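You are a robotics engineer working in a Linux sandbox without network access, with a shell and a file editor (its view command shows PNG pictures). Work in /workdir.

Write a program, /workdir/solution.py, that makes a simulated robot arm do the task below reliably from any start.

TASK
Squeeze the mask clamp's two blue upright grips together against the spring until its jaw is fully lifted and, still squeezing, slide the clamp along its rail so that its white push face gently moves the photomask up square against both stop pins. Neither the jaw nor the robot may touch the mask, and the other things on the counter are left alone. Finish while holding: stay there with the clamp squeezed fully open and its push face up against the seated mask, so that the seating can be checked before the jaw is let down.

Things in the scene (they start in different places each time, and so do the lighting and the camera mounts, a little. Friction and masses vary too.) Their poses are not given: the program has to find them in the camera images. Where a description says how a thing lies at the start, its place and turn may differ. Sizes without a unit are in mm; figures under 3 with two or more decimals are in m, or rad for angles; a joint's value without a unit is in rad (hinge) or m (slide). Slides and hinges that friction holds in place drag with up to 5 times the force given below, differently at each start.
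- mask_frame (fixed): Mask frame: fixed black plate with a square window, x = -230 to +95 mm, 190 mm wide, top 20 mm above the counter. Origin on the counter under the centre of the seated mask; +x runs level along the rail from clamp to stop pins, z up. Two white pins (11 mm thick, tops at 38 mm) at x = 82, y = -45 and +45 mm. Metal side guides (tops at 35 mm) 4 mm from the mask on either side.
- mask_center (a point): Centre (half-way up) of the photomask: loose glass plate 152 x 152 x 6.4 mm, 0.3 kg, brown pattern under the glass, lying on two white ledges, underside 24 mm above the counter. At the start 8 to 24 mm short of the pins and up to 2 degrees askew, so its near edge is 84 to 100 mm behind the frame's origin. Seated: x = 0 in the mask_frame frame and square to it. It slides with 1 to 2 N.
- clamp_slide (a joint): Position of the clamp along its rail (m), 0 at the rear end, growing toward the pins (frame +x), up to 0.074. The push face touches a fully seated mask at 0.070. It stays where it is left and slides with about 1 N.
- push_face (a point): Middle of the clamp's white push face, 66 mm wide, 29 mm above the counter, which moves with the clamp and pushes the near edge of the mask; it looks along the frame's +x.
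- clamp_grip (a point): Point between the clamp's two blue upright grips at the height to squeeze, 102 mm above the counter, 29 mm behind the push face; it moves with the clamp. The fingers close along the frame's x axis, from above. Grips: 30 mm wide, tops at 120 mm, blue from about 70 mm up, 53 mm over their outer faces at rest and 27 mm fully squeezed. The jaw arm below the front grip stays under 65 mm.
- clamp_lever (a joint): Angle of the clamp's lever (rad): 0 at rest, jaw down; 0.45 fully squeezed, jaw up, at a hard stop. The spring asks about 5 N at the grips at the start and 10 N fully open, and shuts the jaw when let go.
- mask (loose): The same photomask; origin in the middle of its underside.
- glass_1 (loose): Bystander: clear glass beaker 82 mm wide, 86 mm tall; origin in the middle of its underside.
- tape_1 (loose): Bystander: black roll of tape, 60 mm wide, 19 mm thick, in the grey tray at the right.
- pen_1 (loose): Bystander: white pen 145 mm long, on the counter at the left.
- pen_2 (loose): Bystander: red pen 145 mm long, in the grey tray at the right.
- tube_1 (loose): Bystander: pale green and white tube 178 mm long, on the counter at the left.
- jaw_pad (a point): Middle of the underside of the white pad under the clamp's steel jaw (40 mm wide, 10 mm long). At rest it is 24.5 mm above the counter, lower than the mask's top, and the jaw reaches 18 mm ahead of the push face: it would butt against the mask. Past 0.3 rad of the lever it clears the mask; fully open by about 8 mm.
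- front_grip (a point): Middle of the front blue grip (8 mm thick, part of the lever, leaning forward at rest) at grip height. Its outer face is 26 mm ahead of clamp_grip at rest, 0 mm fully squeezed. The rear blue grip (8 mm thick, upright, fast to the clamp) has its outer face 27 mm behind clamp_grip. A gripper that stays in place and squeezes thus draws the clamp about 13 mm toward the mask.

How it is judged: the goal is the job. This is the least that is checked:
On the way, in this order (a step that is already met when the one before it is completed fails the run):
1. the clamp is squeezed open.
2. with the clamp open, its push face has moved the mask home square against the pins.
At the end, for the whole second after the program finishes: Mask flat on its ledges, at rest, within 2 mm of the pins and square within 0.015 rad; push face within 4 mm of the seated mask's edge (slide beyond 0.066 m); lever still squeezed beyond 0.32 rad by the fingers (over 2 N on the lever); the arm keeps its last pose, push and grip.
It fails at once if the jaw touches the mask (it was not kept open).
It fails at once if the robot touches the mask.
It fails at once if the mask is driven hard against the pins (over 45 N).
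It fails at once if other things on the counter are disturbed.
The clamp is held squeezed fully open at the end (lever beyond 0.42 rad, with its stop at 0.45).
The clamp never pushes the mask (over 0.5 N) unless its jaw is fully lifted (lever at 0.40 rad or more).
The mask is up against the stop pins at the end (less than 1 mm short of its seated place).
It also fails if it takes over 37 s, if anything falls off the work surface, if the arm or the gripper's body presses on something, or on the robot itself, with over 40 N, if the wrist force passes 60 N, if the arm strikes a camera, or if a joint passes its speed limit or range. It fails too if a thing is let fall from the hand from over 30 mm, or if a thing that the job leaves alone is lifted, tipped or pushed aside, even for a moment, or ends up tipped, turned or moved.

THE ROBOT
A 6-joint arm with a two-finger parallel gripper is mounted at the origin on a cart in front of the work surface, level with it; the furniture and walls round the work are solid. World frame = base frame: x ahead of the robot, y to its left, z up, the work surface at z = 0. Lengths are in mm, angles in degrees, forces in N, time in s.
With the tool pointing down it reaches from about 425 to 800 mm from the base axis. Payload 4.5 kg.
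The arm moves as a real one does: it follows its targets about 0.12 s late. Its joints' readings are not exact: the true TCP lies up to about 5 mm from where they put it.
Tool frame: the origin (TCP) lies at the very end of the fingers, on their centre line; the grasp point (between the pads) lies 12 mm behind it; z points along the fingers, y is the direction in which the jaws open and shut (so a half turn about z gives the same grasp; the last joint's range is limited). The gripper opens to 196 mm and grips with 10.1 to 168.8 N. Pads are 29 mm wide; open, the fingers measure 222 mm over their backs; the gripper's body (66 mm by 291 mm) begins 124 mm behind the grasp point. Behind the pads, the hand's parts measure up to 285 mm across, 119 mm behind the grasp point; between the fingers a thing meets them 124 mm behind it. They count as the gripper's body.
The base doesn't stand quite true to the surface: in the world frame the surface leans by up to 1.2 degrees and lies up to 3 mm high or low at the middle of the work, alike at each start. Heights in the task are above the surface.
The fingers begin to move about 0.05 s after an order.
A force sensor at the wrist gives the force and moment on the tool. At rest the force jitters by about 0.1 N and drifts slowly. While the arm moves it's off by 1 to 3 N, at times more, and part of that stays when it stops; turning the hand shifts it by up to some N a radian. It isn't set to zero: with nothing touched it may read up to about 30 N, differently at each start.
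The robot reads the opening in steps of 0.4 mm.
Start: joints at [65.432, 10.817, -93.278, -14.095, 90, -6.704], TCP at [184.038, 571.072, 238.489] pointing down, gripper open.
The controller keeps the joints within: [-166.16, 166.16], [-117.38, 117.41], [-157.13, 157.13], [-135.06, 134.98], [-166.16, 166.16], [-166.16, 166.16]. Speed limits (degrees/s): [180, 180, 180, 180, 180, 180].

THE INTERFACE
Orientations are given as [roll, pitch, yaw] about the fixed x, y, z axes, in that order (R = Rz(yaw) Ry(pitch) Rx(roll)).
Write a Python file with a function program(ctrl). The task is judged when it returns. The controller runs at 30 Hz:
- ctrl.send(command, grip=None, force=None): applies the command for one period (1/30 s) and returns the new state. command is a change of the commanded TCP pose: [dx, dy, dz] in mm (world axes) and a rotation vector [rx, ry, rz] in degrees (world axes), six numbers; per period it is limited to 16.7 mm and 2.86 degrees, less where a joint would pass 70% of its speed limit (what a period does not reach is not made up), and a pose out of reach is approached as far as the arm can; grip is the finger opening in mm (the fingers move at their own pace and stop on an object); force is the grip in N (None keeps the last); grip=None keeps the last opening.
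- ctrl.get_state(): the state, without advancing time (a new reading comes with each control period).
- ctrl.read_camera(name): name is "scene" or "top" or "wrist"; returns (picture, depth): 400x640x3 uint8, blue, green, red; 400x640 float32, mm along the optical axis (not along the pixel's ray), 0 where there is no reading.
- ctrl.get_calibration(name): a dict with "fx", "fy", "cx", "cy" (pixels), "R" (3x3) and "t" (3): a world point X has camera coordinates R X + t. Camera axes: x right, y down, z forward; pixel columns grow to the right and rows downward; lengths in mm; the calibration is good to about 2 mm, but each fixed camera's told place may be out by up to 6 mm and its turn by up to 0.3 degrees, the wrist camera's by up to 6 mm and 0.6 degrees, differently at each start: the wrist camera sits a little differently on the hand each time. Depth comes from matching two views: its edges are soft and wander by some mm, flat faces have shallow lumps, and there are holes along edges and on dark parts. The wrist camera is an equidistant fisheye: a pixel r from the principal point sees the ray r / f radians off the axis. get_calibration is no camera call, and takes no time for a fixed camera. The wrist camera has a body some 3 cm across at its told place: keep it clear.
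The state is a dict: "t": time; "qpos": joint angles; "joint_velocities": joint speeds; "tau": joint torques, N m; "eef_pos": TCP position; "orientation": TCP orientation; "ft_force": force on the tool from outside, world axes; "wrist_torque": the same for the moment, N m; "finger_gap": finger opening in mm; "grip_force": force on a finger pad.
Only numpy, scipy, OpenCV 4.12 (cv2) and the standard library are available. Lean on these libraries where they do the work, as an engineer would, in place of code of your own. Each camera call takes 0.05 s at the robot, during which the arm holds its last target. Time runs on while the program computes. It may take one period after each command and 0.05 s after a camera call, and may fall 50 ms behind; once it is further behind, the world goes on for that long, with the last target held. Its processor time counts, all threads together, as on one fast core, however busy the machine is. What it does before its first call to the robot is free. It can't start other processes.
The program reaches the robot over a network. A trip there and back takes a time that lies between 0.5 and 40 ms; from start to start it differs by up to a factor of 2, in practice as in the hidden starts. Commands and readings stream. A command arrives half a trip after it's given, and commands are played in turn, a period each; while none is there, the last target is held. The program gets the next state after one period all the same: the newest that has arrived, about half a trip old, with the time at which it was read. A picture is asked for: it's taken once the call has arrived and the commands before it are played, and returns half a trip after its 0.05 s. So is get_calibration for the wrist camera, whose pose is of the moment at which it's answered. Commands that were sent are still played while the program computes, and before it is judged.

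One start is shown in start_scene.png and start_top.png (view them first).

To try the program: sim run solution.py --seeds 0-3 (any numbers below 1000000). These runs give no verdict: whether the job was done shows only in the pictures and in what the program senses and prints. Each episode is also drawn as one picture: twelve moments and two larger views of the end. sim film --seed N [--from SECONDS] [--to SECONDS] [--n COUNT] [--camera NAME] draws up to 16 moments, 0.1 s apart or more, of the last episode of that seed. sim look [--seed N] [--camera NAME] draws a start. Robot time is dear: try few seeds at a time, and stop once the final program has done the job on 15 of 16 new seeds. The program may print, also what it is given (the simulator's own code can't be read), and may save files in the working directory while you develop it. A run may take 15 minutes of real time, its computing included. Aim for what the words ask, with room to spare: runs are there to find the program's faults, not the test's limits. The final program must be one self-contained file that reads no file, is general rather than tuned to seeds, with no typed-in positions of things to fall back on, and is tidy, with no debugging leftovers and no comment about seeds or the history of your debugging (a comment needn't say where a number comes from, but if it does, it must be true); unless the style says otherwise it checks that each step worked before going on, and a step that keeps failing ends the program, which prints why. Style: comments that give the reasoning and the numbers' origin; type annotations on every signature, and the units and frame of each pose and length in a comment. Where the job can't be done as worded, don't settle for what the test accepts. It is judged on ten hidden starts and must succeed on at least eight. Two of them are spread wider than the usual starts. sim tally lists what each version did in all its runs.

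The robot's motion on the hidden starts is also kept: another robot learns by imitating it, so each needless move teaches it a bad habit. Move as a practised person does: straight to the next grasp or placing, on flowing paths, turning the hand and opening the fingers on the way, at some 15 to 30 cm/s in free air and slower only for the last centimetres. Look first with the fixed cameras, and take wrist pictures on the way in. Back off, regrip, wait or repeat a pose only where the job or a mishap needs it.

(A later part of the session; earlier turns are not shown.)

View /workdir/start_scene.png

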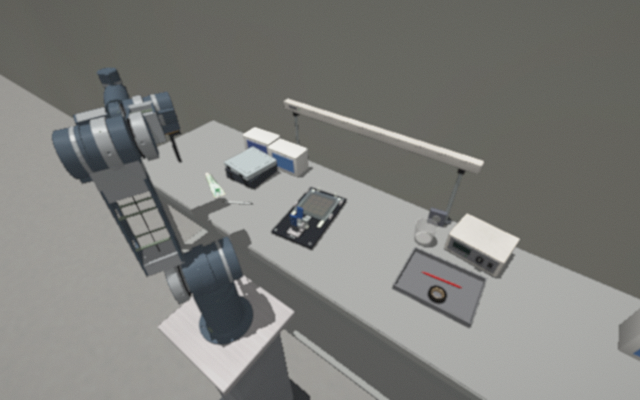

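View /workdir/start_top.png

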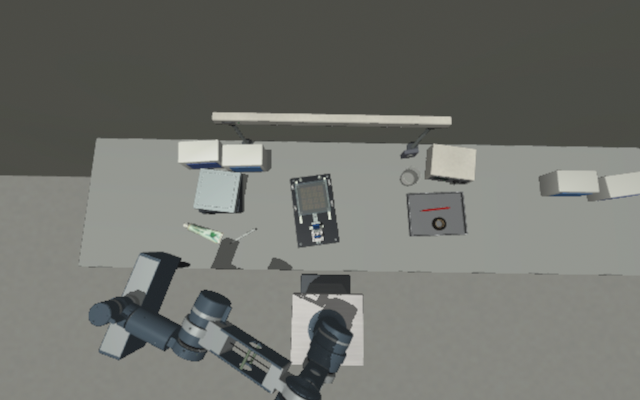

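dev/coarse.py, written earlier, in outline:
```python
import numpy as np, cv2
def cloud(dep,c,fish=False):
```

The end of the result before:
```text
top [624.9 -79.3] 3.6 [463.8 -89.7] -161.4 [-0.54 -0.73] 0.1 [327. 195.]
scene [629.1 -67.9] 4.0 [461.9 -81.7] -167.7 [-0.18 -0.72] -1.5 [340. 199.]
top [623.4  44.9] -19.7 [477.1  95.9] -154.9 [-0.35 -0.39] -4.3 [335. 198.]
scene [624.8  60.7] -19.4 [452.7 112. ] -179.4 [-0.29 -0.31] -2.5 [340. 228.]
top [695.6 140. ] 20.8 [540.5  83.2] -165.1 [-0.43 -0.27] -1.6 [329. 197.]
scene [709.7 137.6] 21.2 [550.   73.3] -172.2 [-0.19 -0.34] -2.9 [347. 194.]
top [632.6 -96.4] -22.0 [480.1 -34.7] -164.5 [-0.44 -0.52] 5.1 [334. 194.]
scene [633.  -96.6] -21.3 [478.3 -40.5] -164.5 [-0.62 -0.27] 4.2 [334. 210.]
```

```bash
cd /workdir; (sed '/^if __name__/,$d' dev/coarse.py; cat <<'E'
import pickle,time
from scipy.spatial.transform import Rotation as Ro
def program(ctrl):
    D={'shots':[],'log':[]}
    im,dep=ctrl.read_camera('top');c=ctrl.get_calibration('top');D['top']=((im,dep),c)
    o,d,g,pl,wh=coarse(im,dep,c)
    s=ctrl.get_state();p=s['eef_pos'].copy();R=Ro.from_euler('xyz',s['orientation'],degrees=True)
    Rg=Ro.from_euler('xyz',[180,0,np.degrees(np.arctan2(d[1],d[0]))+90],degrees=True)
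    def go(q,T,grip):
        nonlocal p,R
        n=int(T*30);p0=p.copy();rv=(Rg*R.inv()).as_rotvec(degrees=True);last=0
        r0,a0=np.hypot(*p0[:2]),np.arctan2(p0[1],p0[0]);r1,a1=np.hypot(*q[:2]),np.arctan2(q[1],q[0])
        for i in range(1,n+1):
            u=i/n;u=u*u*(3-2*u);r=r0+(r1-r0)*u;a=a0+(a1-a0)*u
            t=np.array([r*np.cos(a),r*np.sin(a),p0[2]+(q[2]-p0[2])*u])
            s=ctrl.send(np.r_[t-p,rv*(u-last)],grip=grip);p=t;last=u;D['log'].append((p.copy(),s))
        R=Rg
    def shot():
        for i in range(8): D['log'].append((p.copy(),ctrl.send(np.zeros(6))))
        a=ctrl.read_camera('wrist');c=ctrl.get_calibration('wrist');D['shots'].append((a,c,ctrl.get_state()))
        print(p,ctrl.get_state()['eef_pos'],ctrl.get_state()['qpos'])
    l=np.array([-d[1],d[0]])
    go(np.r_[g+l*60,220],3,100);shot()
    go(np.r_[g,170],.8,100);shot()
    go(np.r_[g,140],.6,100);shot()
    D['c']=(o,d,g,pl)
    pickle.dump(D,open('/workdir/dev/p1_%d.pkl'%int(o[1]+1000),'wb'))
E
) > dev/probe1.py; sim run dev/probe1.py --seeds 0-2
cat > dev/v1.py <<'E'
import numpy as np,pickle,glob,cv2
rows=[]
for f in sorted(glob.glob('dev/p1_*.pkl')):
    D=pickle.load(open(f,'rb'))
    rows.append(np.hstack([s[0][0][:300] for s in D['shots']]))
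cv2.imwrite('dev/a.png',np.vstack(rows))
E
python3 dev/v1.py
```

View /workdir/dev/a.png

```text
seed 0: ran (6.71 s)
  peaks (forces smoothed over 0.04 s; joint_speed as a share of its limit): {'wrist_N': 1.23, 'joint_speed': 0.2}
  printed:
    [502.10052912  19.71053271 220.        ] [502.28249198  20.24858535 220.52350339] [  -5.74709897   -3.22280605 -111.95909301  -18.7635748    90.06931729
      -73.37386528]
    [479.25022222 -35.7679629  170.        ] [479.60492774 -35.26903198 170.85039499] [ -12.6363792    -3.26636406 -122.04870139  -28.84016375   90.08028229
      -80.25664497]
    [479.25022222 -35.7679629  140.        ] [479.53040198 -35.3968545  140.66601854] [ -12.64658467   -0.30090092 -125.77522861  -35.51064468   90.07012372
      -80.26008912]
seed 1: ran (6.71 s)
  peaks (forces smoothed over 0.04 s; joint_speed as a share of its limit): {'wrist_N': 1.39, 'joint_speed': 0.27}
  printed:
    [522.24457754 139.19475084 220.        ] [522.39025223 139.69853126 220.5297227 ] [   7.48584822    2.69697662 -106.04509974  -18.73331323   90.07039855
     -103.23768057]
    [543.46826594  83.0738541  170.        ] [543.74199931  83.64583024 170.73909639] [   1.38047665    7.29799714 -110.95875873  -28.26542595   90.08334663
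     -109.34359314]
    [543.46826594  83.0738541  140.        ] [543.75671062  83.45531254 140.6884778 ] [   1.36887777    9.88619992 -114.30696301  -34.19627529   90.06884753
     -109.34607189]
seed 2: ran (6.71 s)
  peaks (forces smoothed over 0.04 s; joint_speed as a share of its limit): {'wrist_N': 1.26, 'joint_speed': 0.15}
  printed:
    [490.11799423 158.03078469 220.        ] [490.26695695 158.56082249 220.53059816] [  10.06818429   -1.25740898 -110.10052491  -18.88417531   90.06324827
      -60.92287357]
    [470.56375158 101.30661353 170.        ] [470.86505561 101.83524606 170.69863075] [   3.79337996   -3.11355447 -121.93593828  -28.8758824    90.07223015
      -67.19183654]
    [470.56375158 101.30661353 140.        ] [470.85193412 101.74776059 140.69134984] [   3.78297258   -0.17360959 -125.65803253  -35.53767883   90.0722546
      -67.19488332]
seed 0 drawn, picture: /workdir/pics/film_7_0.png
seed 1 drawn, picture: /workdir/pics/film_7_1.png
seed 2 drawn, picture: /workdir/pics/film_7_2.png
3 run
```

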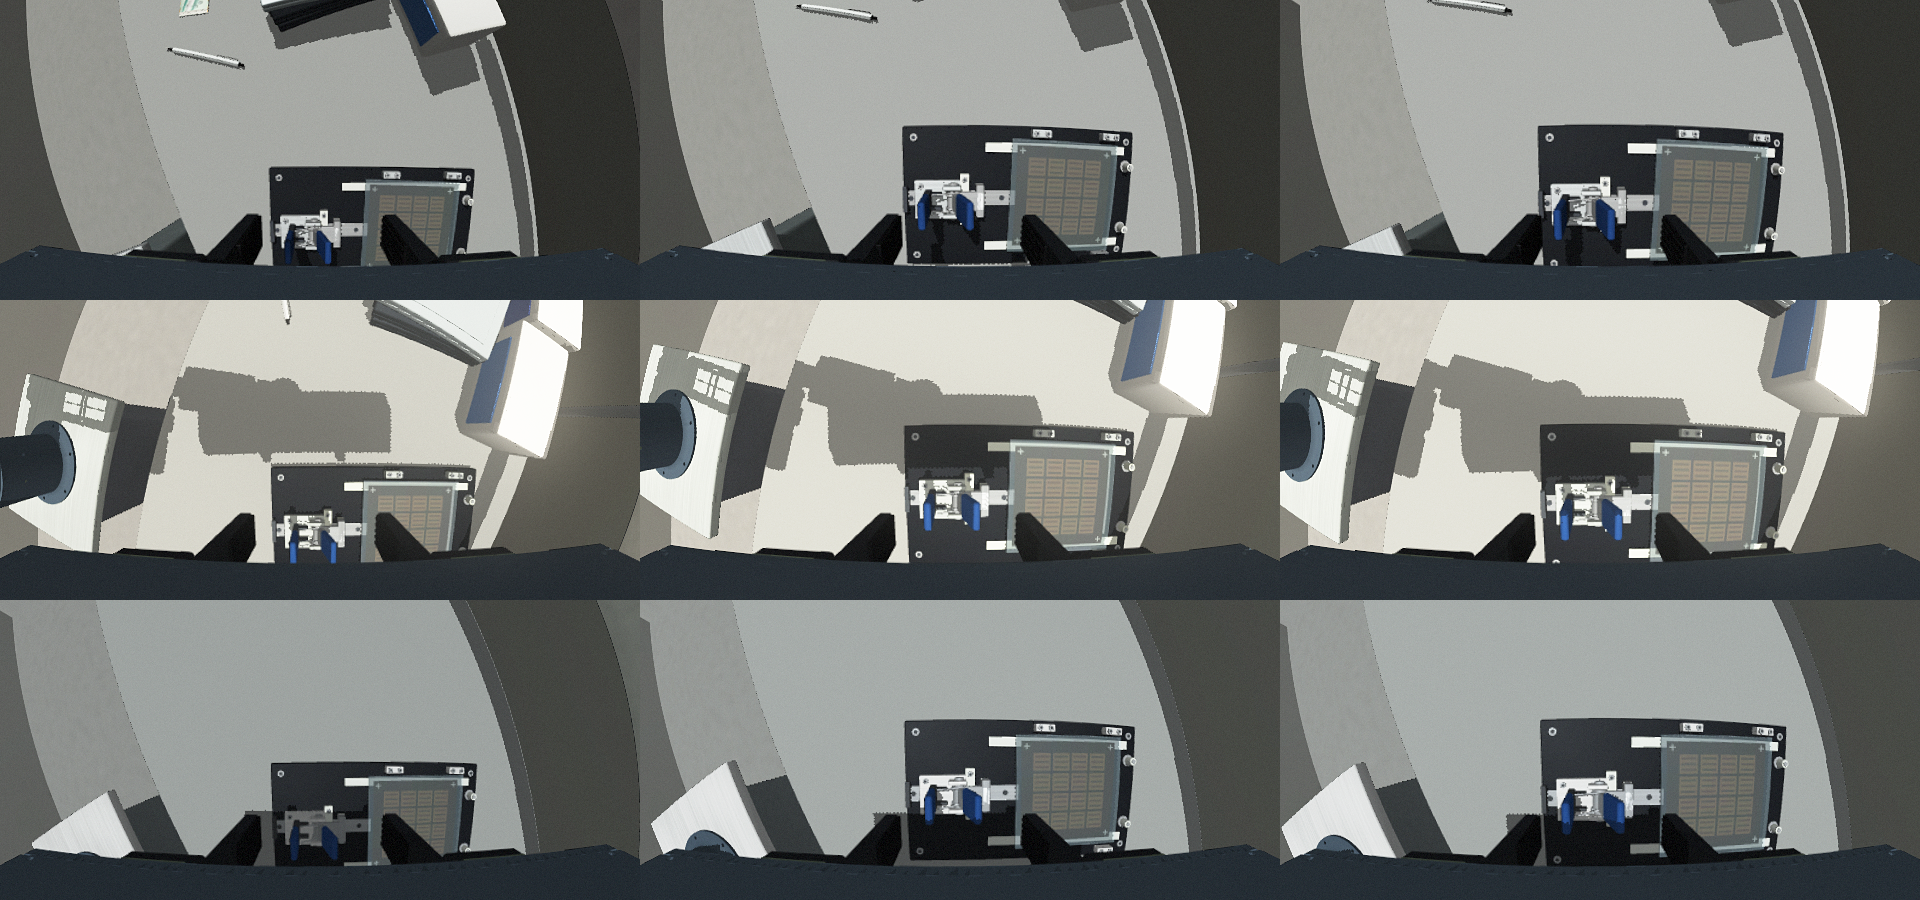

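```bash
cd /workdir; cat > dev/v2.py <<'E'
import numpy as np,pickle,glob,cv2,sys
sys.path.insert(0,'dev')
from coarse import *
from scipy.spatial.transform import Rotation as Ro
import matplotlib; matplotlib.use('Agg')
E
python3 -c "import matplotlib" ; cat > dev/v2.py <<'E'
import numpy as np,pickle,glob,cv2,sys
sys.path.insert(0,'dev')
from coarse import *
from scipy.spatial.transform import Rotation as Ro
rows=[]
for f in sorted(glob.glob('dev/p1_*.pkl')):
    D=pickle.load(open(f,'rb'));o,d,g,pl=D['c']
    (im,dep),c,s=D['shots'][1]
    W=cloud(dep,c,True);H=W[...,2]-W[...,:2]@pl[:2]-pl[2]
    z=cv2.applyColorMap(np.clip((H+10)*255/140,0,255).astype(np.uint8),cv2.COLORMAP_JET);z[dep==0]=0
    rows.append(np.hstack([cv2.resize(a[110:275,230:510],None,fx=3.3,fy=3.3,interpolation=cv2.INTER_CUBIC if a is im else cv2.INTER_NEAREST) for a in(im,z)]))
    for (im,dep),c,s in D['shots']:
        W=cloud(dep,c,True);H=W[...,2]-W[...,:2]@pl[:2]-pl[2]
        P=W[(dep>0)&(abs(H)<10)&(np.linalg.norm(W[...,:2]-g-60*d,axis=-1)<260)&(W[...,0]>380)]
        A=np.c_[P[:,:2],np.ones(len(P))];k=np.ones(len(P),bool)
        for tol in(5,3,2,2):
            p2=np.linalg.lstsq(A[k],P[k,2],rcond=None)[0];k=abs(A@p2-P[:,2])<tol
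        print(np.degrees(pl[:2]).round(2),(pl@[*g,1]).round(1),np.degrees(p2[:2]).round(2),(p2@[*g,1]).round(1),k.mean().round(2),(A@p2-P[:,2])[k].std().round(2),s['finger_gap'])
cv2.imwrite('dev/a.png',np.vstack(rows))
E
python3 dev/v2.py
```

View /workdir/dev/a.png

```text
[-0.36 -0.35] -4.8 [-0.51 -0.22] -2.8 0.96 0.83 100.161
[-0.36 -0.35] -4.8 [-0.5  -0.19] -2.5 0.96 0.82 100.161
[-0.36 -0.35] -4.8 [-0.48 -0.17] -2.5 0.97 0.79 100.161
[-0.42 -0.28] -1.8 [-0.83 -0.32] -0.3 0.95 0.84 100.161
[-0.42 -0.28] -1.8 [-0.82 -0.28] -0.1 0.96 0.8 100.161
[-0.42 -0.28] -1.8 [-0.81 -0.28] -0.2 0.97 0.79 100.161
[-0.47 -0.53] 6.2 [-1.12 -0.08] 0.2 0.93 0.82 100.161
[-0.47 -0.53] 6.2 [-1.11 -0.04] 0.5 0.93 0.8 100.161
[-0.47 -0.53] 6.2 [-1.09 -0.01] 0.6 0.95 0.78 100.161
Traceback (most recent call last):
  File "<string>", line 1, in <module>
    import matplotlib
ModuleNotFoundError: No module named 'matplotlib'
```

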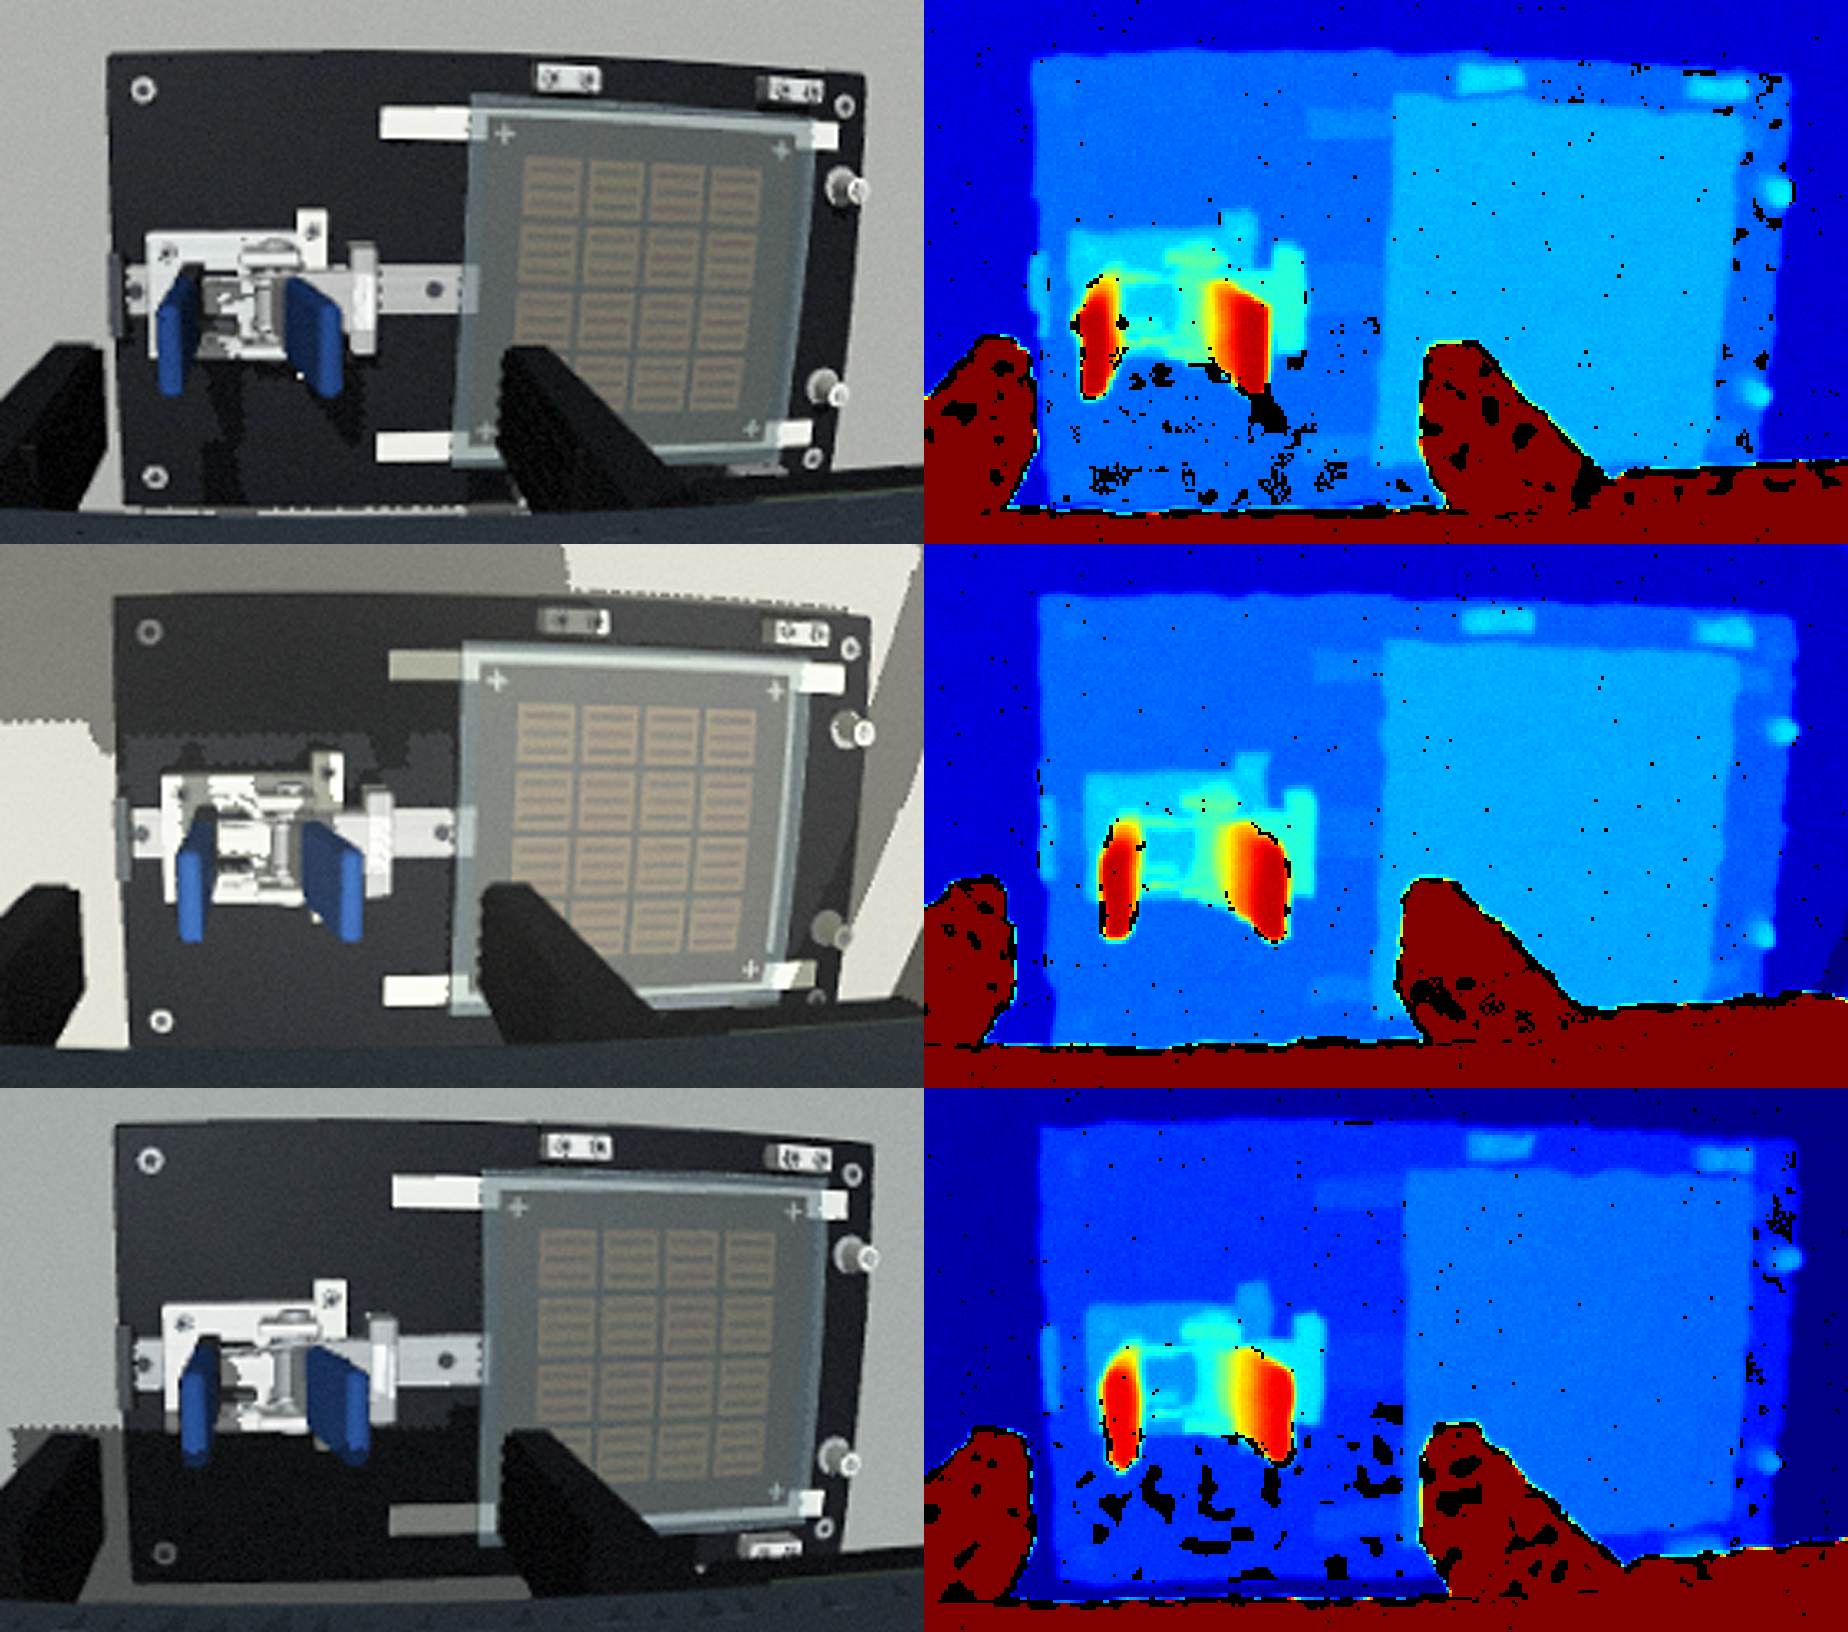

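```bash
cd /workdir; cat > dev/v3.py <<'E'
import numpy as np,pickle,glob,cv2,sys
sys.path.insert(0,'dev')
from coarse import *
from scipy.spatial.transform import Rotation as Ro
rows=[]
def scat(a,b,ra,rb,k=4,col=None):
    im=np.full((int((rb[1]-rb[0])*k),int((ra[1]-ra[0])*k),3),255,np.uint8)
    for x in range(int(np.ceil(ra[0]/10))*10,ra[1],10): im[:,int((x-ra[0])*k)]=(0,0,255) if x==0 else 220
    for x in range(int(np.ceil(rb[0]/10))*10,rb[1],10): im[int((x-rb[0])*k)]=(0,0,255) if x==0 else 220
    for x,y in zip(a,b): cv2.circle(im,(int((x-ra[0])*k),int((y-rb[0])*k)),1,(0,0,0),-1)
    return im
for f in sorted(glob.glob('dev/p1_*.pkl')):
    D=pickle.load(open(f,'rb'));o,d,g,pl=D['c']
    (im,dep),c,s=D['shots'][1]
    W=cloud(dep,c,True);Rt=Ro.from_euler('xyz',s['orientation'],degrees=True).as_matrix()
    T=(W-s['eef_pos'])@Rt
    m=(dep>0)&(T[...,2]<20)&(T[...,2]>-70)&(abs(T[...,1])<90)
    P=T[m]
    H=W[...,2]-W[...,:2]@pl[:2]-pl[2]
    hsv=cv2.cvtColor(im,cv2.COLOR_BGR2HSV)
    b=(dep>0)&(hsv[...,0]>100)&(hsv[...,0]<125)&(hsv[...,1]>130)&(hsv[...,2]>35)&(abs(T[...,1])<45)&(H>50)&(H<135)
    Q=T[b]
    rows.append(np.hstack([scat(P[:,1],P[:,2],(-90,90),(-70,20)),scat(P[:,0],P[:,2],(-30,40),(-70,20)),scat(Q[:,1],Q[:,2],(-50,50),(30,120)),scat(Q[:,0],Q[:,2],(-40,40),(30,120))]))
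cv2.imwrite('dev/a.png',np.vstack(rows))
E
python3 dev/v3.py
```

View /workdir/dev/a.png

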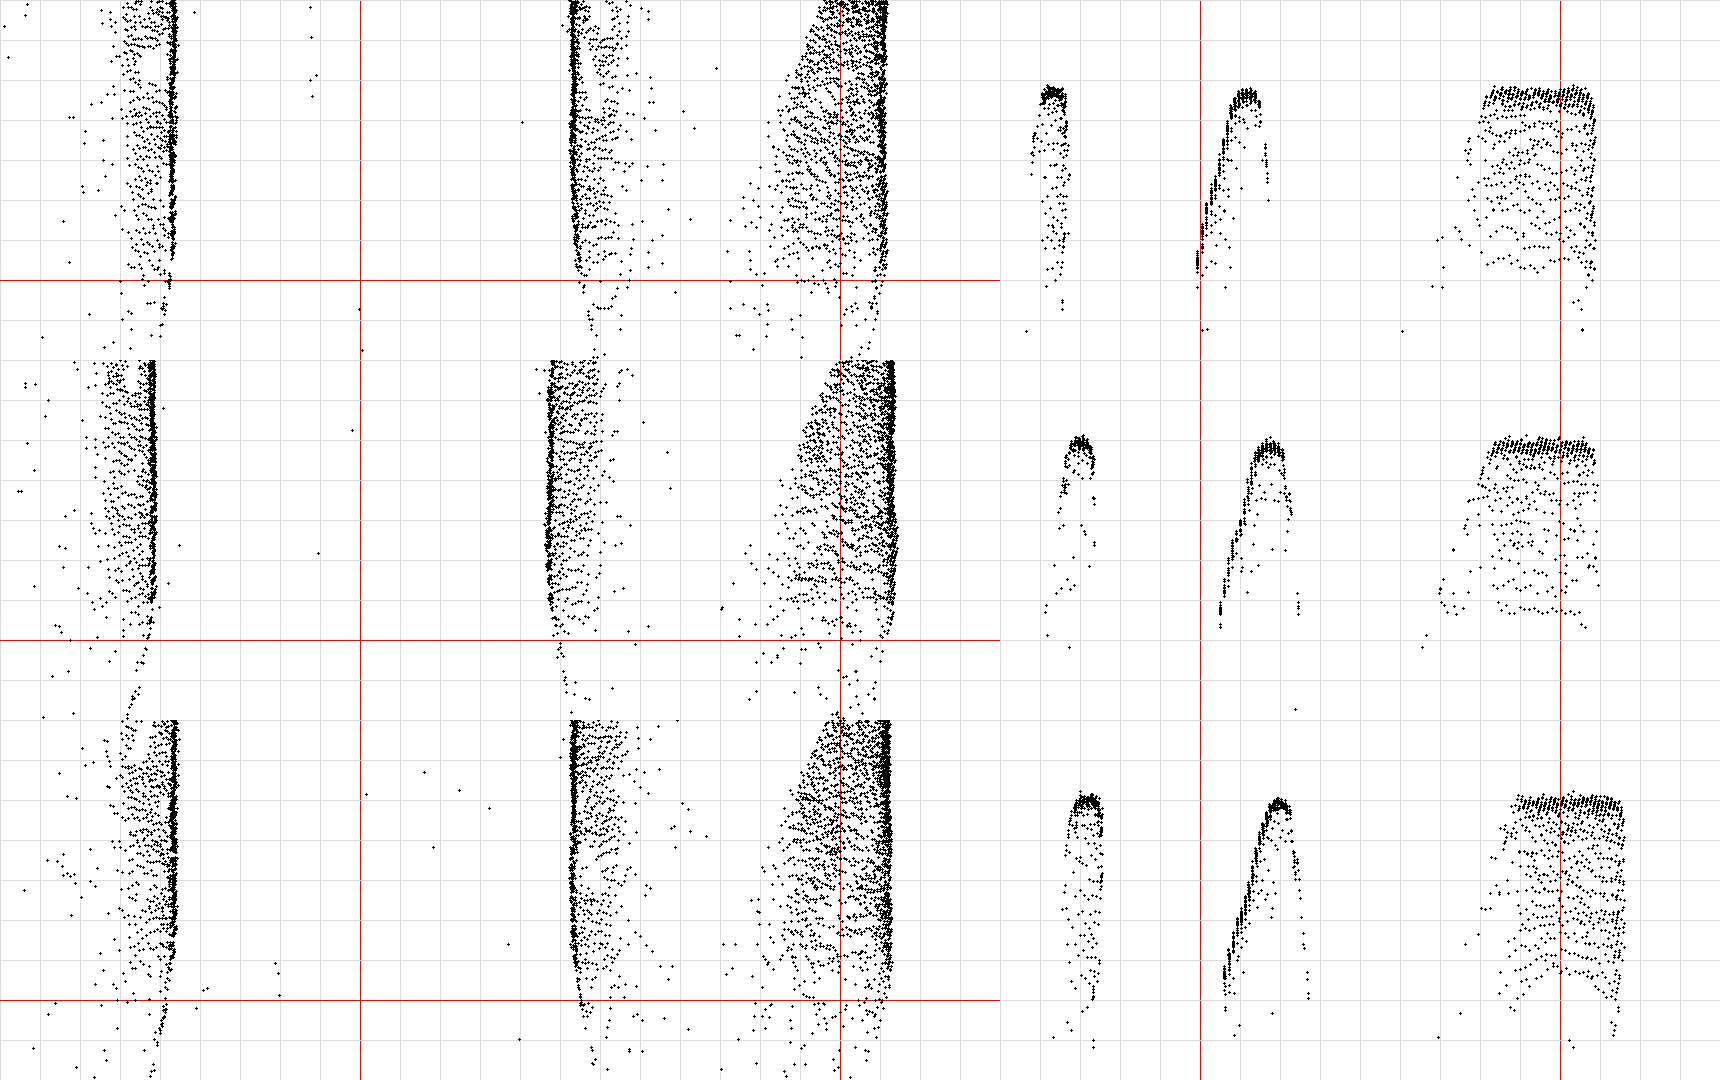

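```bash
cd /workdir; cat > solution.py <<'E'
"""Squeeze the mask clamp open and slide it until the photomask is seated against its pins.

Plan: find the mask frame with a fixed camera, swing over the clamp, refine with one wrist picture
on the way down, squeeze, slide along the rail until the pins are felt, check, and stay there.

Lengths are in mm, forces in N, times in s. Coordinate frames:
  world    the robot's base frame.
  tool     origin at the fingertips, z along the fingers, y the closing direction.
  fixture  the task's mask_frame: origin on the counter under the seated mask's centre,
           x along the rail toward the pins, z up from the counter.
"""
from dataclasses import dataclass
from typing import Any

import cv2
import numpy as np
from scipy.interpolate import BPoly
from scipy.optimize import least_squares
from scipy.spatial.transform import Rotation

Array = np.ndarray

# Sizes from the task description (mm, fixture frame).
PLATE_SIZE = np.array([325.0, 190.0])
PLATE_MIDDLE = np.array([-67.5, 0.0])     # the plate runs from x = -230 to +95
PLATE_TOP = 20.0
MASK_TOP = 30.4                           # underside at 24, 6.4 thick
MASK_HALF = 76.0
SEATED_SLIDE = 70.0                       # clamp position at which the mask is home
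FIRST_TOUCH_SLIDE = SEATED_SLIDE - 24.0   # the mask starts at most 24 short of the pins
REAR_FACE_X = -MASK_HALF - SEATED_SLIDE - 29.0 - 27.0  # rear grip's outer face at slide 0
GRIP_THICKNESS = 8.0
GRIP_TOP = 120.0
SQUEEZED_GAP = 27.0
PAD_HALF_WIDTH = 14.5
GRASP_TCP_HEIGHT = 102.0 - 12.0           # squeezing height less the pads' set-back from the tips

# Grasp. A hand centred on the resting grips would draw the clamp 13 mm toward the mask while the
# jaw is still low. Standing further back halves that, yet keeps the clamp off the rail's rear end.
DRAW = 7.0                # mm the clamp advances during the squeeze
OPEN_GAP = 100.0          # mm; leaves about 14 mm beside the leaning front grip
GAP_TOLERANCE = 1.2       # mm; 0.02 rad of the lever, which turns 26 mm into 0.45 rad
GRIP_FORCE = 35.0         # N; the spring's 10 N plus the push, with room to spare
CLOSING_SPEED = 70.0      # mm/s of finger gap

# Free motion.
DT = 1.0 / 30.0
ARM_LAG = 0.12            # s by which the arm follows its targets
CRUISE_SPEED = 280.0      # mm/s
LOOK_SPEED = 70.0         # mm/s, straight down, while the wrist picture is taken
ACCELERATION = 600.0      # mm/s^2
LOOK_HEIGHT = 165.0       # mm, fingertips over the counter: 45 above the grips, plate in view
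BUMP_FORCE = 12.0         # N; well above the sensor's 1 to 3 N error in motion

# Pushing.
RAIL_SPEED = 70.0         # mm/s, before the push face can meet the mask
MASK_SPEED = 20.0         # mm/s, moving the mask
SEATING_SPEED = 4.0       # mm/s, over the last SEATING_ZONE
SEATING_ZONE = 3.0        # mm; covers the error of the clamp's measured position
RAIL_ACCELERATION = 200.0  # mm/s^2
SEATING_FORCE = 6.0       # N above the sliding friction: twice the sensor's error in motion
JAM_FORCE = 25.0          # N; friction explains 7 N at most, and the pins bear 45 N
YIELD_RATE = 0.15         # mm/s per N by which the hand gives way across the rail

ATTEMPTS = 3


class StepFailed(Exception):
    """A step did not do what it should; the message says why."""


@dataclass(frozen=True)
class Pose:
    """A frame within its parent: the columns of `axes` are its axes, `origin` is in mm."""
    axes: Array
    origin: Array

    def to_parent(self, points: Array) -> Array:
        return points @ self.axes.T + self.origin

    def to_local(self, points: Array) -> Array:
        return (points - self.origin) @ self.axes

    def compose(self, child: "Pose") -> "Pose":
        """`child`, given in this frame, expressed in this frame's parent."""
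        return Pose(self.axes @ child.axes, self.to_parent(child.origin))


def upright_pose(origin: Array, heading: Array, up: Array) -> Pose:
    """Pose at `origin` (mm) with z along `up` and x as near `heading` as that allows (world)."""
    left = np.cross(up, heading)
    left /= np.linalg.norm(left)
    return Pose(np.column_stack([np.cross(left, up), left, up]), origin)


def planar_pose(x: float, y: float, turn: float) -> Pose:
    """Pose shifted by x, y (mm) and turned (rad) in its parent's xy plane."""
    return Pose(Rotation.from_euler("z", turn).as_matrix(), np.array([x, y, 0.0]))


# ---------------------------------------------------------------- perception

def camera_pose(calibration: dict[str, Any]) -> Pose:
    """The camera's pose in the world."""
    return Pose(calibration["R"].T, -calibration["R"].T @ calibration["t"])


def pixel_rays(calibration: dict[str, Any], fisheye: bool) -> Array:
    """Each pixel's ray in the camera frame, scaled to z = 1 so that ray * depth is its point."""
    rows, columns = np.mgrid[:400, :640].astype(np.float32)
    x = (columns - calibration["cx"]) / calibration["fx"]
    y = (rows - calibration["cy"]) / calibration["fy"]
    if fisheye:
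        angle = np.maximum(np.hypot(x, y), 1e-6)
        stretch = np.tan(angle) / angle
        x, y = x * stretch, y * stretch
    return np.dstack([x, y, np.ones_like(x)])


def fit_counter(points: Array) -> Pose:
    """The counter's plane (z up) in the frame of `points` (N x 3, mm), where it is near z = 0."""
    points = points[np.abs(points[:, 2]) < 18.0][::7]
    if len(points) < 200:
        raise StepFailed("the counter is not in view")
    design = np.column_stack([points[:, :2], np.ones(len(points))])
    error = points[:, 2] - np.median(points[:, 2])
    for band in (10.0, 6.0, 4.0, 3.0):  # mm; narrowing sheds the things lying on the counter
        near = np.abs(error) < band
        plane = np.linalg.lstsq(design[near], points[near, 2], rcond=None)[0]
        error = points[:, 2] - design @ plane
    up = np.array([-plane[0], -plane[1], 1.0])
    return upright_pose(np.array([0.0, 0.0, plane[2]]), np.array([1.0, 0.0, 0.0]),
                        up / np.linalg.norm(up))


def find_fixture(ctrl: Any, camera: str) -> tuple[Pose, float]:
    """Fixture pose (world) and clamp slide (mm) from a fixed camera, good to about 1 cm.

    The plate is the one slab of its size that is 20 to 38 mm high; the grips mark its rear end.
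    Heights are used rather than colours because they do not change with the lighting.
    """
    calibration = ctrl.get_calibration(camera)
    depth = ctrl.read_camera(camera)[1]
    world = camera_pose(calibration).to_parent(pixel_rays(calibration, False) * depth[..., None])
    # The cart's top is level with the counter too, so keep to the arm's reach in front of it.
    ahead = (depth > 0) & (world[..., 0] > 280.0) & (np.hypot(world[..., 0], world[..., 1]) < 1000.0)
    counter = fit_counter(world[ahead])
    points = counter.to_local(world)
    height = np.where(ahead, points[..., 2], 0.0)
    # Opening removes the thin rims that soft depth edges leave around taller things.
    slab = ((height > 0.55 * PLATE_TOP) & (height < 50.0)).astype(np.uint8)
    slab = cv2.morphologyEx(slab, cv2.MORPH_OPEN, np.ones((3, 3), np.uint8))
    _, labels, stats, _ = cv2.connectedComponentsWithStats(slab, connectivity=4)
    tall = points[(height > 80.0) & (height < GRIP_TOP + 15.0)]

    found = []
    for label in 1 + np.flatnonzero(stats[1:, cv2.CC_STAT_AREA] > 800):
        middle, size, degrees = cv2.minAreaRect(points[labels == label, :2].astype(np.float32))
        misfit = np.abs(np.sort(size)[::-1] - PLATE_SIZE).max()
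        long_side = np.radians(degrees if size[0] > size[1] else degrees + 90.0)
        for turn in (long_side, long_side + np.pi):
            fixture = planar_pose(*middle, turn).compose(planar_pose(*-PLATE_MIDDLE, 0.0))
            grips = grip_points(fixture.to_local(tall))
            if misfit < 50.0 and len(grips) >= 8:
                rear_face = np.percentile(grips[:, 0], 5)
                slide = max(float(rear_face - REAR_FACE_X), 0.0)
                found.append((misfit, counter.compose(fixture), slide))
    if not found:
        raise StepFailed(f"the {camera} camera shows no mask frame")
    return min(found, key=lambda candidate: candidate[0])[1:]


def grip_points(points: Array) -> Array:
    """Those of `points` (N x 3, mm, fixture frame) that lie over the clamp's rail."""
    x, y = points[:, 0], points[:, 1]
    return points[(x > REAR_FACE_X - 20.0) & (x < -MASK_HALF) & (np.abs(y) < 35.0)]


def finger_offset(points: Array, gap: float) -> Array:
    """Where the fingers seem to be less where they are (mm, tool frame): the camera's mount error.

    `points` (N x 3, mm) are in the tool frame. The camera sees both inner faces and the near
    flanks; each is a dense sheet of points at the edge of its finger, hence the percentiles.
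    """
    x, y, z = points.T
    tips = (z > -45.0) & (z < -10.0) & (np.abs(x) < 30.0) & (np.abs(np.abs(y) - gap / 2) < 25.0)
    one, other = y[tips & (y > 0)], y[tips & (y < 0)]
    if min(len(one), len(other)) < 100:
        raise StepFailed("the wrist camera does not show both fingers")
    return np.array([np.percentile(x[tips], 88) - PAD_HALF_WIDTH,
                     (np.percentile(one, 20) + np.percentile(other, 80)) / 2, 0.0])


def step_edge(points: Array, eye: Array, low: float, high: float) -> Array:
    """Points (N x 2, mm) on the brink of steps from height `low` up to `high` (fixture frame).

    Depth blurs a step, so pixels half-way up it look at the brink; their rays from the camera
    at `eye` are cut with the upper level.
    """
    rays = points[np.abs(points[:, 2] - (low + high) / 2) < (high - low) / 4] - eye
    return eye[:2] + rays[:, :2] * ((high - eye[2]) / rays[:, 2:])


def outside_plate(points: Array) -> Array:
    """How far (mm) each point (fixture frame) lies outside the plate's outline; negative inside."""
    beyond = np.abs(points[:, :2] - PLATE_MIDDLE) - PLATE_SIZE / 2
    return np.maximum(beyond[:, 0], beyond[:, 1])


def refine_fixture(points: Array, eye: Array, guess: Pose) -> Pose:
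    """Fit the plate's outline to wrist points (N x 3) seen from `eye`; all in mm, world frame."""
    local = guess.to_local(points)
    margin = outside_plate(local)
    level = guess.compose(fit_counter(local[(margin > 20.0) & (margin < 150.0)]))
    edge = step_edge(level.to_local(points[np.abs(margin) < 30.0]), level.to_local(eye),
                     0.0, PLATE_TOP)
    if len(edge) < 100:
        raise StepFailed("the wrist camera does not show the plate's edges")
    edge = np.pad(edge, ((0, 0), (0, 1)))
    fit = least_squares(lambda pose: outside_plate(planar_pose(*pose).to_local(edge)),
                        np.zeros(3), loss="soft_l1", x_scale=[1.0, 1.0, 0.005], ftol=1e-4)
    if np.median(np.abs(fit.fun)) > 2.5:  # mm; the depth edges wander by about 1 mm
        raise StepFailed("the plate's outline does not fit the wrist picture")
    return level.compose(planar_pose(*fit.x))


def measure_slide(points: Array) -> float:
    """The clamp's position on its rail (mm) from its rear grip; `points` in the fixture frame."""
    tops = grip_points(points[np.abs(points[:, 2] - GRIP_TOP) < 10.0])[:, 0]
    # At rest the two tops are over 40 mm apart, so their mean parts them.
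    if len(tops) < 40 or not 35.0 < np.ptp(np.percentile(tops, [10, 90])) < 70.0:
        raise StepFailed("the wrist camera does not show the two grips")
    return float(np.median(tops[tops < tops.mean()]) - GRIP_THICKNESS / 2 - REAR_FACE_X)


def measure_mask_shortfall(points: Array, eye: Array) -> float:
    """How far (mm) the mask is short of its seat; `points` and `eye` in the fixture frame."""
    edge = step_edge(points, eye, PLATE_TOP, MASK_TOP)
    # The near edge lies free between the push face (33 mm to each side) and the ledge.
    near = edge[(np.abs(edge[:, 0] + MASK_HALF + 10.0) < 20.0) & (np.abs(edge[:, 1] - 50.0) < 10.0)]
    if len(near) < 5:
        raise StepFailed("the wrist camera does not show the mask's edge")
    return float(-MASK_HALF - np.median(near[:, 0]))


# ---------------------------------------------------------------- the robot

class Robot:
    """The arm with its commanded pose, its zeroed force sensor and its wrist camera."""

    def __init__(self, ctrl: Any) -> None:
        self.ctrl = ctrl
        calibration = ctrl.get_calibration("wrist")
        self.state = ctrl.get_state()
        tool, camera = self.tool(), camera_pose(calibration)
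        self.target = tool  # commanded tool pose, world
        self.mount = Pose(tool.axes.T @ camera.axes, tool.to_local(camera.origin))  # tool frame
        self.rays = pixel_rays(calibration, True)
        self.recent_forces = [self.state["ft_force"]]
        self.force_zero = self.state["ft_force"]

    def tool(self) -> Pose:
        """The measured tool pose in the world."""
        turn = Rotation.from_euler("xyz", self.state["orientation"], degrees=True)
        return Pose(turn.as_matrix(), np.asarray(self.state["eef_pos"]))

    def command(self, target: Pose, gap: float | None = None) -> None:
        """Aim for the tool pose `target` (world) and finger `gap` (mm) for one period."""
        turn = Rotation.from_matrix(target.axes @ self.target.axes.T).as_rotvec(degrees=True)
        self.state = self.ctrl.send(np.r_[target.origin - self.target.origin, turn],
                                    grip=gap, force=GRIP_FORCE)
        self.target = target
        self.recent_forces = self.recent_forces[-3:] + [self.state["ft_force"]]

    def zero_force(self) -> None:
        self.force_zero = np.mean(self.recent_forces, axis=0)

    def force(self) -> Array:
        """Force on the tool from outside (N, world axes) since the last zeroing."""
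        return self.state["ft_force"] - self.force_zero

    def wrist_points(self) -> tuple[Array, Pose]:
        """One wrist picture as points (N x 3, mm, tool frame), and the tool's pose (world)."""
        depth = self.ctrl.read_camera("wrist")[1]
        self.state = self.ctrl.get_state()
        # The hand's own body fills the rows below 270; the plate and fingers lie in this window.
        window = np.s_[40:270, 170:560]
        seen = depth[window] > 0
        points = self.rays[window][seen] * depth[window][seen][:, None]
        return self.mount.to_parent(points), self.tool()


def hand_pose(fixture: Pose, slide: float, height: float) -> Pose:
    """Tool pose (world) round the squeezed grips at clamp position `slide`, tips at `height` (mm).

    The fingers point down and close along the rail; the camera is on the rail's left.
    """
    axes = np.array([[0.0, 1.0, 0.0], [1.0, 0.0, 0.0], [0.0, 0.0, -1.0]])
    return fixture.compose(Pose(axes, np.array([REAR_FACE_X + slide + SQUEEZED_GAP / 2, 0.0, height])))


def timed_path(robot: Robot, curve: Array, axes: Array, speeds: tuple[float, float],
               turned_by: float) -> list[Pose]:
    """One tool pose (world) per period along `curve` (N x 3, mm, world).

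    `speeds` (mm/s) hold at its start and end. The hand turns to `axes` over the first
    `turned_by` share of the time.
    """
    steps = np.linalg.norm(np.diff(curve, axis=0), axis=1)
    along = np.r_[0.0, np.cumsum(steps)]
    speed = np.sqrt(np.minimum(speeds[0] ** 2 + 2 * ACCELERATION * along,
                               speeds[1] ** 2 + 2 * ACCELERATION * (along[-1] - along)))
    speed = np.minimum(speed, CRUISE_SPEED)
    times = np.r_[0.0, np.cumsum(2 * steps / (speed[1:] + speed[:-1]))]
    shares = np.linspace(0.0, 1.0, int(np.ceil(times[-1] / DT)) + 1)[1:]
    places = np.column_stack([np.interp(shares * times[-1], times, column) for column in curve.T])
    eased = np.sin(np.minimum(shares / turned_by, 1.0) * np.pi / 2) ** 2
    turn = Rotation.from_matrix(axes @ robot.target.axes.T).as_rotvec()
    turns = Rotation.from_rotvec(np.outer(eased, turn)).as_matrix() @ robot.target.axes
    return [Pose(*pose) for pose in zip(turns, places)]


def bezier(*controls: Array) -> Array:
    """Points (N x 3) along the Bezier curve with these control points, in their frame and unit."""
    return BPoly(np.array(controls)[:, None, :], [0.0, 1.0])(np.linspace(0.0, 1.0, 400))


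# ---------------------------------------------------------------- the steps

def locate(ctrl: Any) -> tuple[Pose, float]:
    """Rough fixture pose (world) and clamp slide (mm); the top camera has the better view."""
    for camera in ("top", "scene", "top"):
        try:
            return find_fixture(ctrl, camera)
        except StepFailed as failure:
            print(failure)
    raise StepFailed("the mask frame was not found")


def swing_over(robot: Robot, goal: Pose) -> None:
    """Swing to `goal` (world), arriving straight down and still moving.

    The curve is laid out in bearing and radius: a straight line would cut inside the arm's reach.
    """
    start, end = (np.array([np.arctan2(y, x), np.hypot(x, y), z])
                  for x, y, z in (robot.target.origin, goal.origin))
    above = np.r_[end[:2], max(start[2], end[2] + 70.0)]
    bearing, radius, z = bezier(start, above, above, above, end).T
    curve = np.column_stack([radius * np.cos(bearing), radius * np.sin(bearing), z])
    for pose in timed_path(robot, curve, goal.axes, (0.0, LOOK_SPEED), 0.8):
        robot.command(pose, OPEN_GAP)


def look(robot: Robot, guess: Pose) -> tuple[Pose, float]:
    """Fixture pose (world) and clamp slide (mm), measured against the fingers in the same picture."""
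    points, tool = robot.wrist_points()
    offset = finger_offset(points, robot.state["finger_gap"])
    points = tool.to_parent(points - offset)
    seen = refine_fixture(points, tool.to_parent(robot.mount.origin - offset), guess)
    slide = measure_slide(seen.to_local(points))
    # The fixed camera knows the counter's lean better (0.3 against 0.6 degrees), so take its
    # vertical and pivot about the grips, which the wrist camera has placed.
    grips = np.array([REAR_FACE_X + slide, 0.0, GRIP_TOP])
    axes = upright_pose(seen.origin, seen.axes[:, 0], guess.axes[:, 2]).axes
    return Pose(axes, seen.to_parent(grips) - axes @ grips), slide


def descend(robot: Robot, goal: Pose) -> None:
    """Lower the open fingers round the grips to `goal` (world), lining up before they get there."""
    start = robot.target.origin
    drop = np.array([0.0, 0.0, start[2] - goal.origin[2]])
    above = goal.origin + 0.7 * drop
    curve = bezier(start, start - 0.15 * drop, above, above, goal.origin)
    robot.zero_force()
    for pose in timed_path(robot, curve, goal.axes, (LOOK_SPEED, 0.0), 0.6):
        robot.command(pose)
        if robot.force()[2] > BUMP_FORCE:
            raise StepFailed("a finger met something on the way down")


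def give_way(robot: Robot, fixture: Pose) -> Array:
    """This period's shift (mm, world) that eases the load across the rail, which cannot yield."""
    across = robot.force() @ fixture.axes * [0.0, 1.0, 1.0]
    return fixture.axes @ across * YIELD_RATE * DT


def squeezed(robot: Robot) -> bool:
    """Whether the fingers hold the lever at its stop."""
    return abs(robot.state["finger_gap"] - SQUEEZED_GAP) < GAP_TOLERANCE


def squeeze(robot: Robot, fixture: Pose) -> None:
    """Close the fingers at a steady pace until they press the lever against its stop."""
    gap = OPEN_GAP
    for period in range(round(2.5 / DT)):
        # By now the arm has come to rest, and the fingers have not reached the grips yet.
        if period == round(2 * ARM_LAG / DT):
            robot.zero_force()
        gap = max(gap - CLOSING_SPEED * DT, 0.0)
        robot.command(robot.target, gap)
        if squeezed(robot) and robot.state["grip_force"] > 0.7 * GRIP_FORCE:
            robot.command(robot.target, 0.0)
            return
    raise StepFailed(f"the fingers stopped {robot.state['finger_gap']:.1f} mm apart, "
                     f"not on the squeezed grips ({SQUEEZED_GAP:.0f} mm)")


def withdraw(robot: Robot, goal: Pose) -> None:
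    """Let go and rise to `goal` (world) for another try; the jaw is still short of the mask."""
    for gap in np.arange(robot.state["finger_gap"], OPEN_GAP, CLOSING_SPEED * DT):
        robot.command(robot.target, gap)
    if np.linalg.norm(goal.origin - robot.target.origin) > 1.0:
        curve = bezier(robot.target.origin, goal.origin)
        for pose in timed_path(robot, curve, goal.axes, (0.0, 0.0), 1.0):
            robot.command(pose, OPEN_GAP)
    for _ in range(round(2 * ARM_LAG / DT)):
        robot.command(robot.target, OPEN_GAP)


def take_clamp(robot: Robot, fixture: Pose, slide: float) -> Pose:
    """From a rough fixture pose (world) and slide (mm), squeeze the clamp; returns the fine pose."""
    viewpoint = hand_pose(fixture, slide + DRAW, LOOK_HEIGHT)
    swing_over(robot, viewpoint)
    for attempt in range(ATTEMPTS):
        if attempt:
            withdraw(robot, viewpoint)
        try:
            fixture, slide = look(robot, fixture)
            descend(robot, hand_pose(fixture, slide + DRAW, GRASP_TCP_HEIGHT))
            squeeze(robot, fixture)
            return fixture
        except StepFailed as failure:
            print(failure)
    raise StepFailed("the clamp could not be squeezed open")


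def slide_at(fixture: Pose, tool: Pose) -> float:
    """The position (mm) of the clamp when the tool, at pose `tool` (world), holds it squeezed."""
    return float(fixture.to_local(tool.origin)[0] - SQUEEZED_GAP / 2 - REAR_FACE_X)


def push_home(robot: Robot, fixture: Pose) -> None:
    """Slide the squeezed clamp until the pins stop the mask, and stay there pressing lightly."""
    rail = fixture.axes[:, 0]
    speed = 0.0
    drag = []  # N against the motion while the clamp and the mask slide freely
    while True:
        aim, slide = slide_at(fixture, robot.target), slide_at(fixture, robot.tool())
        push = -robot.force() @ rail
        if not squeezed(robot):
            raise StepFailed("the lever came off its stop during the slide")
        if slide < SEATED_SLIDE - SEATING_ZONE - 1.0:
            drag.append(push)
        elif push > np.median(drag[-10:]) + SEATING_FORCE:
            return
        if np.linalg.norm(robot.force()) > JAM_FORCE:
            raise StepFailed(f"the clamp jammed at {slide:.1f} mm")
        if aim > SEATED_SLIDE + 8.0:  # the rail itself ends 4 mm past the seat
            raise StepFailed("no stop was felt where the pins should be")
        # Brake ahead of the mask, and again ahead of the pins.
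        braking = [np.sqrt(slow ** 2 + 2 * RAIL_ACCELERATION * max(mark - aim, 0.0))
                   for mark, slow in ((FIRST_TOUCH_SLIDE, MASK_SPEED),
                                      (SEATED_SLIDE - SEATING_ZONE, SEATING_SPEED))]
        speed = min(speed + RAIL_ACCELERATION * DT, RAIL_SPEED, *braking)
        shift = rail * speed * DT + give_way(robot, fixture)
        robot.command(Pose(robot.target.axes, robot.target.origin + shift))


def check_seating(robot: Robot, fixture: Pose) -> None:
    """Confirm, without moving, that the mask is home and the clamp still open."""
    points, tool = robot.wrist_points()
    points, eye = tool.to_parent(points), tool.to_parent(robot.mount.origin)
    seen = refine_fixture(points, eye, fixture)
    shortfall = measure_mask_shortfall(seen.to_local(points), seen.to_local(eye))
    if abs(shortfall) > 3.0:  # mm; as near as the soft depth edges can tell
        raise StepFailed(f"the mask is seen {shortfall:.1f} mm short of its seat")
    if not squeezed(robot):
        raise StepFailed("the lever is not at its stop")
    print(f"Seated and holding: clamp at {slide_at(fixture, tool):.1f} mm, "
          f"pushing with {-robot.force() @ fixture.axes[:, 0]:.1f} N, "
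          f"fingers {robot.state['finger_gap']:.1f} mm apart, mask seen {shortfall:.1f} mm short.")


def program(ctrl: Any) -> None:
    """Do the job; on a failure, say why and hold still, since letting go would drop the jaw."""
    try:
        robot = Robot(ctrl)
        fixture = take_clamp(robot, *locate(ctrl))
        push_home(robot, fixture)
        check_seating(robot, fixture)
    except StepFailed as failure:
        print(f"Stopped: {failure}.")
E
cat > dev/off.py <<'E'
import sys,pickle,glob,time,numpy as np
sys.path.insert(0,'.')
import solution as S
class C:
    def __init__(s,d,st=None):s.d=d;s.st=st
    def get_calibration(s,n):return s.d[n][1]
    def read_camera(s,n):return s.d[n][0]
    def get_state(s):return s.st
def show(F,sl):return "%s yaw %.2f slide %.1f"%(F.origin.round(1),np.degrees(np.arctan2(F.axes[1,0],F.axes[0,0])),sl)
for f in sorted(glob.glob('dev/p0_*.pkl')):
    D=pickle.load(open(f,'rb'))
    for n in('top','scene'):
        t=time.process_time()
        try:print(n,show(*S.find_fixture(C(D),n)),round(time.process_time()-t,3))
        except S.StepFailed as e:print(e)
for f in sorted(glob.glob('dev/p1_*.pkl')):
    D=pickle.load(open(f,'rb'));F,sl=S.find_fixture(C(D),'top');print('top',show(F,sl))
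    for a,c,st in D['shots']:
        r=S.Robot(C({'wrist':(a,c)},st));t=time.process_time()
        try:
            G,s2=S.look(r,F);t=time.process_time()-t
            P,tool=r.wrist_points();off=S.finger_offset(P,100);P=tool.to_parent(P);eye=tool.to_parent(r.mount.origin);seen=S.refine_fixture(P,eye,F);L=seen.to_local(P)
            g=S.grip_points(L[abs(L[:,2]-120)<10])
            print('  ',show(G,s2),round(t,3),off.round(1),'gripy',np.median(g[:,1]).round(1),'top',np.percentile(g[:,2],80).round(1),'mask',round(S.measure_mask_shortfall(L,seen.to_local(eye)),1))
        except S.StepFailed as e:print(e)
E
OMP_NUM_THREADS=1 OPENBLAS_NUM_THREADS=1 python3 dev/off.py
```

```text
top [ 6.249e+02 -7.950e+01  2.000e-01] yaw 3.77 slide 9.6 0.028
scene [629.  -68.   -1.2] yaw 3.98 slide 2.2 0.016
top [623.4  44.8  -5.3] yaw -19.73 slide 6.9 0.016
scene [623.   55.3  -3.1] yaw -18.59 slide 0.0 0.016
top [695.2 138.8  -3.3] yaw 20.41 slide 7.7 0.015
scene [709.8 137.4  -4.2] yaw 21.17 slide 0.1 0.016
top [632.5 -96.5   5.2] yaw -22.00 slide 5.9 0.015
scene [633.7 -97.    3.6] yaw -21.31 slide 3.0 0.016
top [622.3  46.   -5.6] yaw -19.02 slide 4.7
   [615.3  49.9  -3.2] yaw -19.11 slide 4.7 0.013 [-3.6  3.3  0. ] gripy 0.6 top 119.7 mask 12.7
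   [616.   48.9  -2.9] yaw -18.92 slide 3.5 0.011 [-3.6  3.3  0. ] gripy 2.2 top 119.8 mask 12.3
   [615.4  49.2  -2.9] yaw -18.63 slide 3.8 0.012 [-3.7  3.5  0. ] gripy 2.2 top 119.8 mask 13.1
top [696.1 136.6  -3.5] yaw 20.72 slide 7.7
   [696.  138.   -1.6] yaw 20.74 slide 7.8 0.011 [-1.6 -2.1  0. ] gripy 2.6 top 119.8 mask 18.7
   [697.2 137.   -1.4] yaw 20.98 slide 7.4 0.01 [-1.3 -2.1  0. ] gripy 3.2 top 119.6 mask 18.7
   [697.1 136.5  -1.3] yaw 20.81 slide 7.2 0.01 [-1.4 -2.1  0. ] gripy 2.6 top 119.8 mask 18.7
top [632.3 -97.6   5.2] yaw -21.94 slide 7.9
   [ 6.284e+02 -9.130e+01 -1.000e-01] yaw -21.63 slide 5.4 0.012 [-2.5  3.6  0. ] gripy 3.7 top 119.8 mask 10.1
   [ 6.288e+02 -9.220e+01  1.000e-01] yaw -21.80 slide 6.7 0.012 [-2.2  3.4  0. ] gripy 2.1 top 120.0 mask 12.4
   [ 6.288e+02 -9.210e+01  2.000e-01] yaw -21.90 slide 6.9 0.012 [-2.7  3.5  0. ] gripy 1.3 top 120.3 mask 12.3
```

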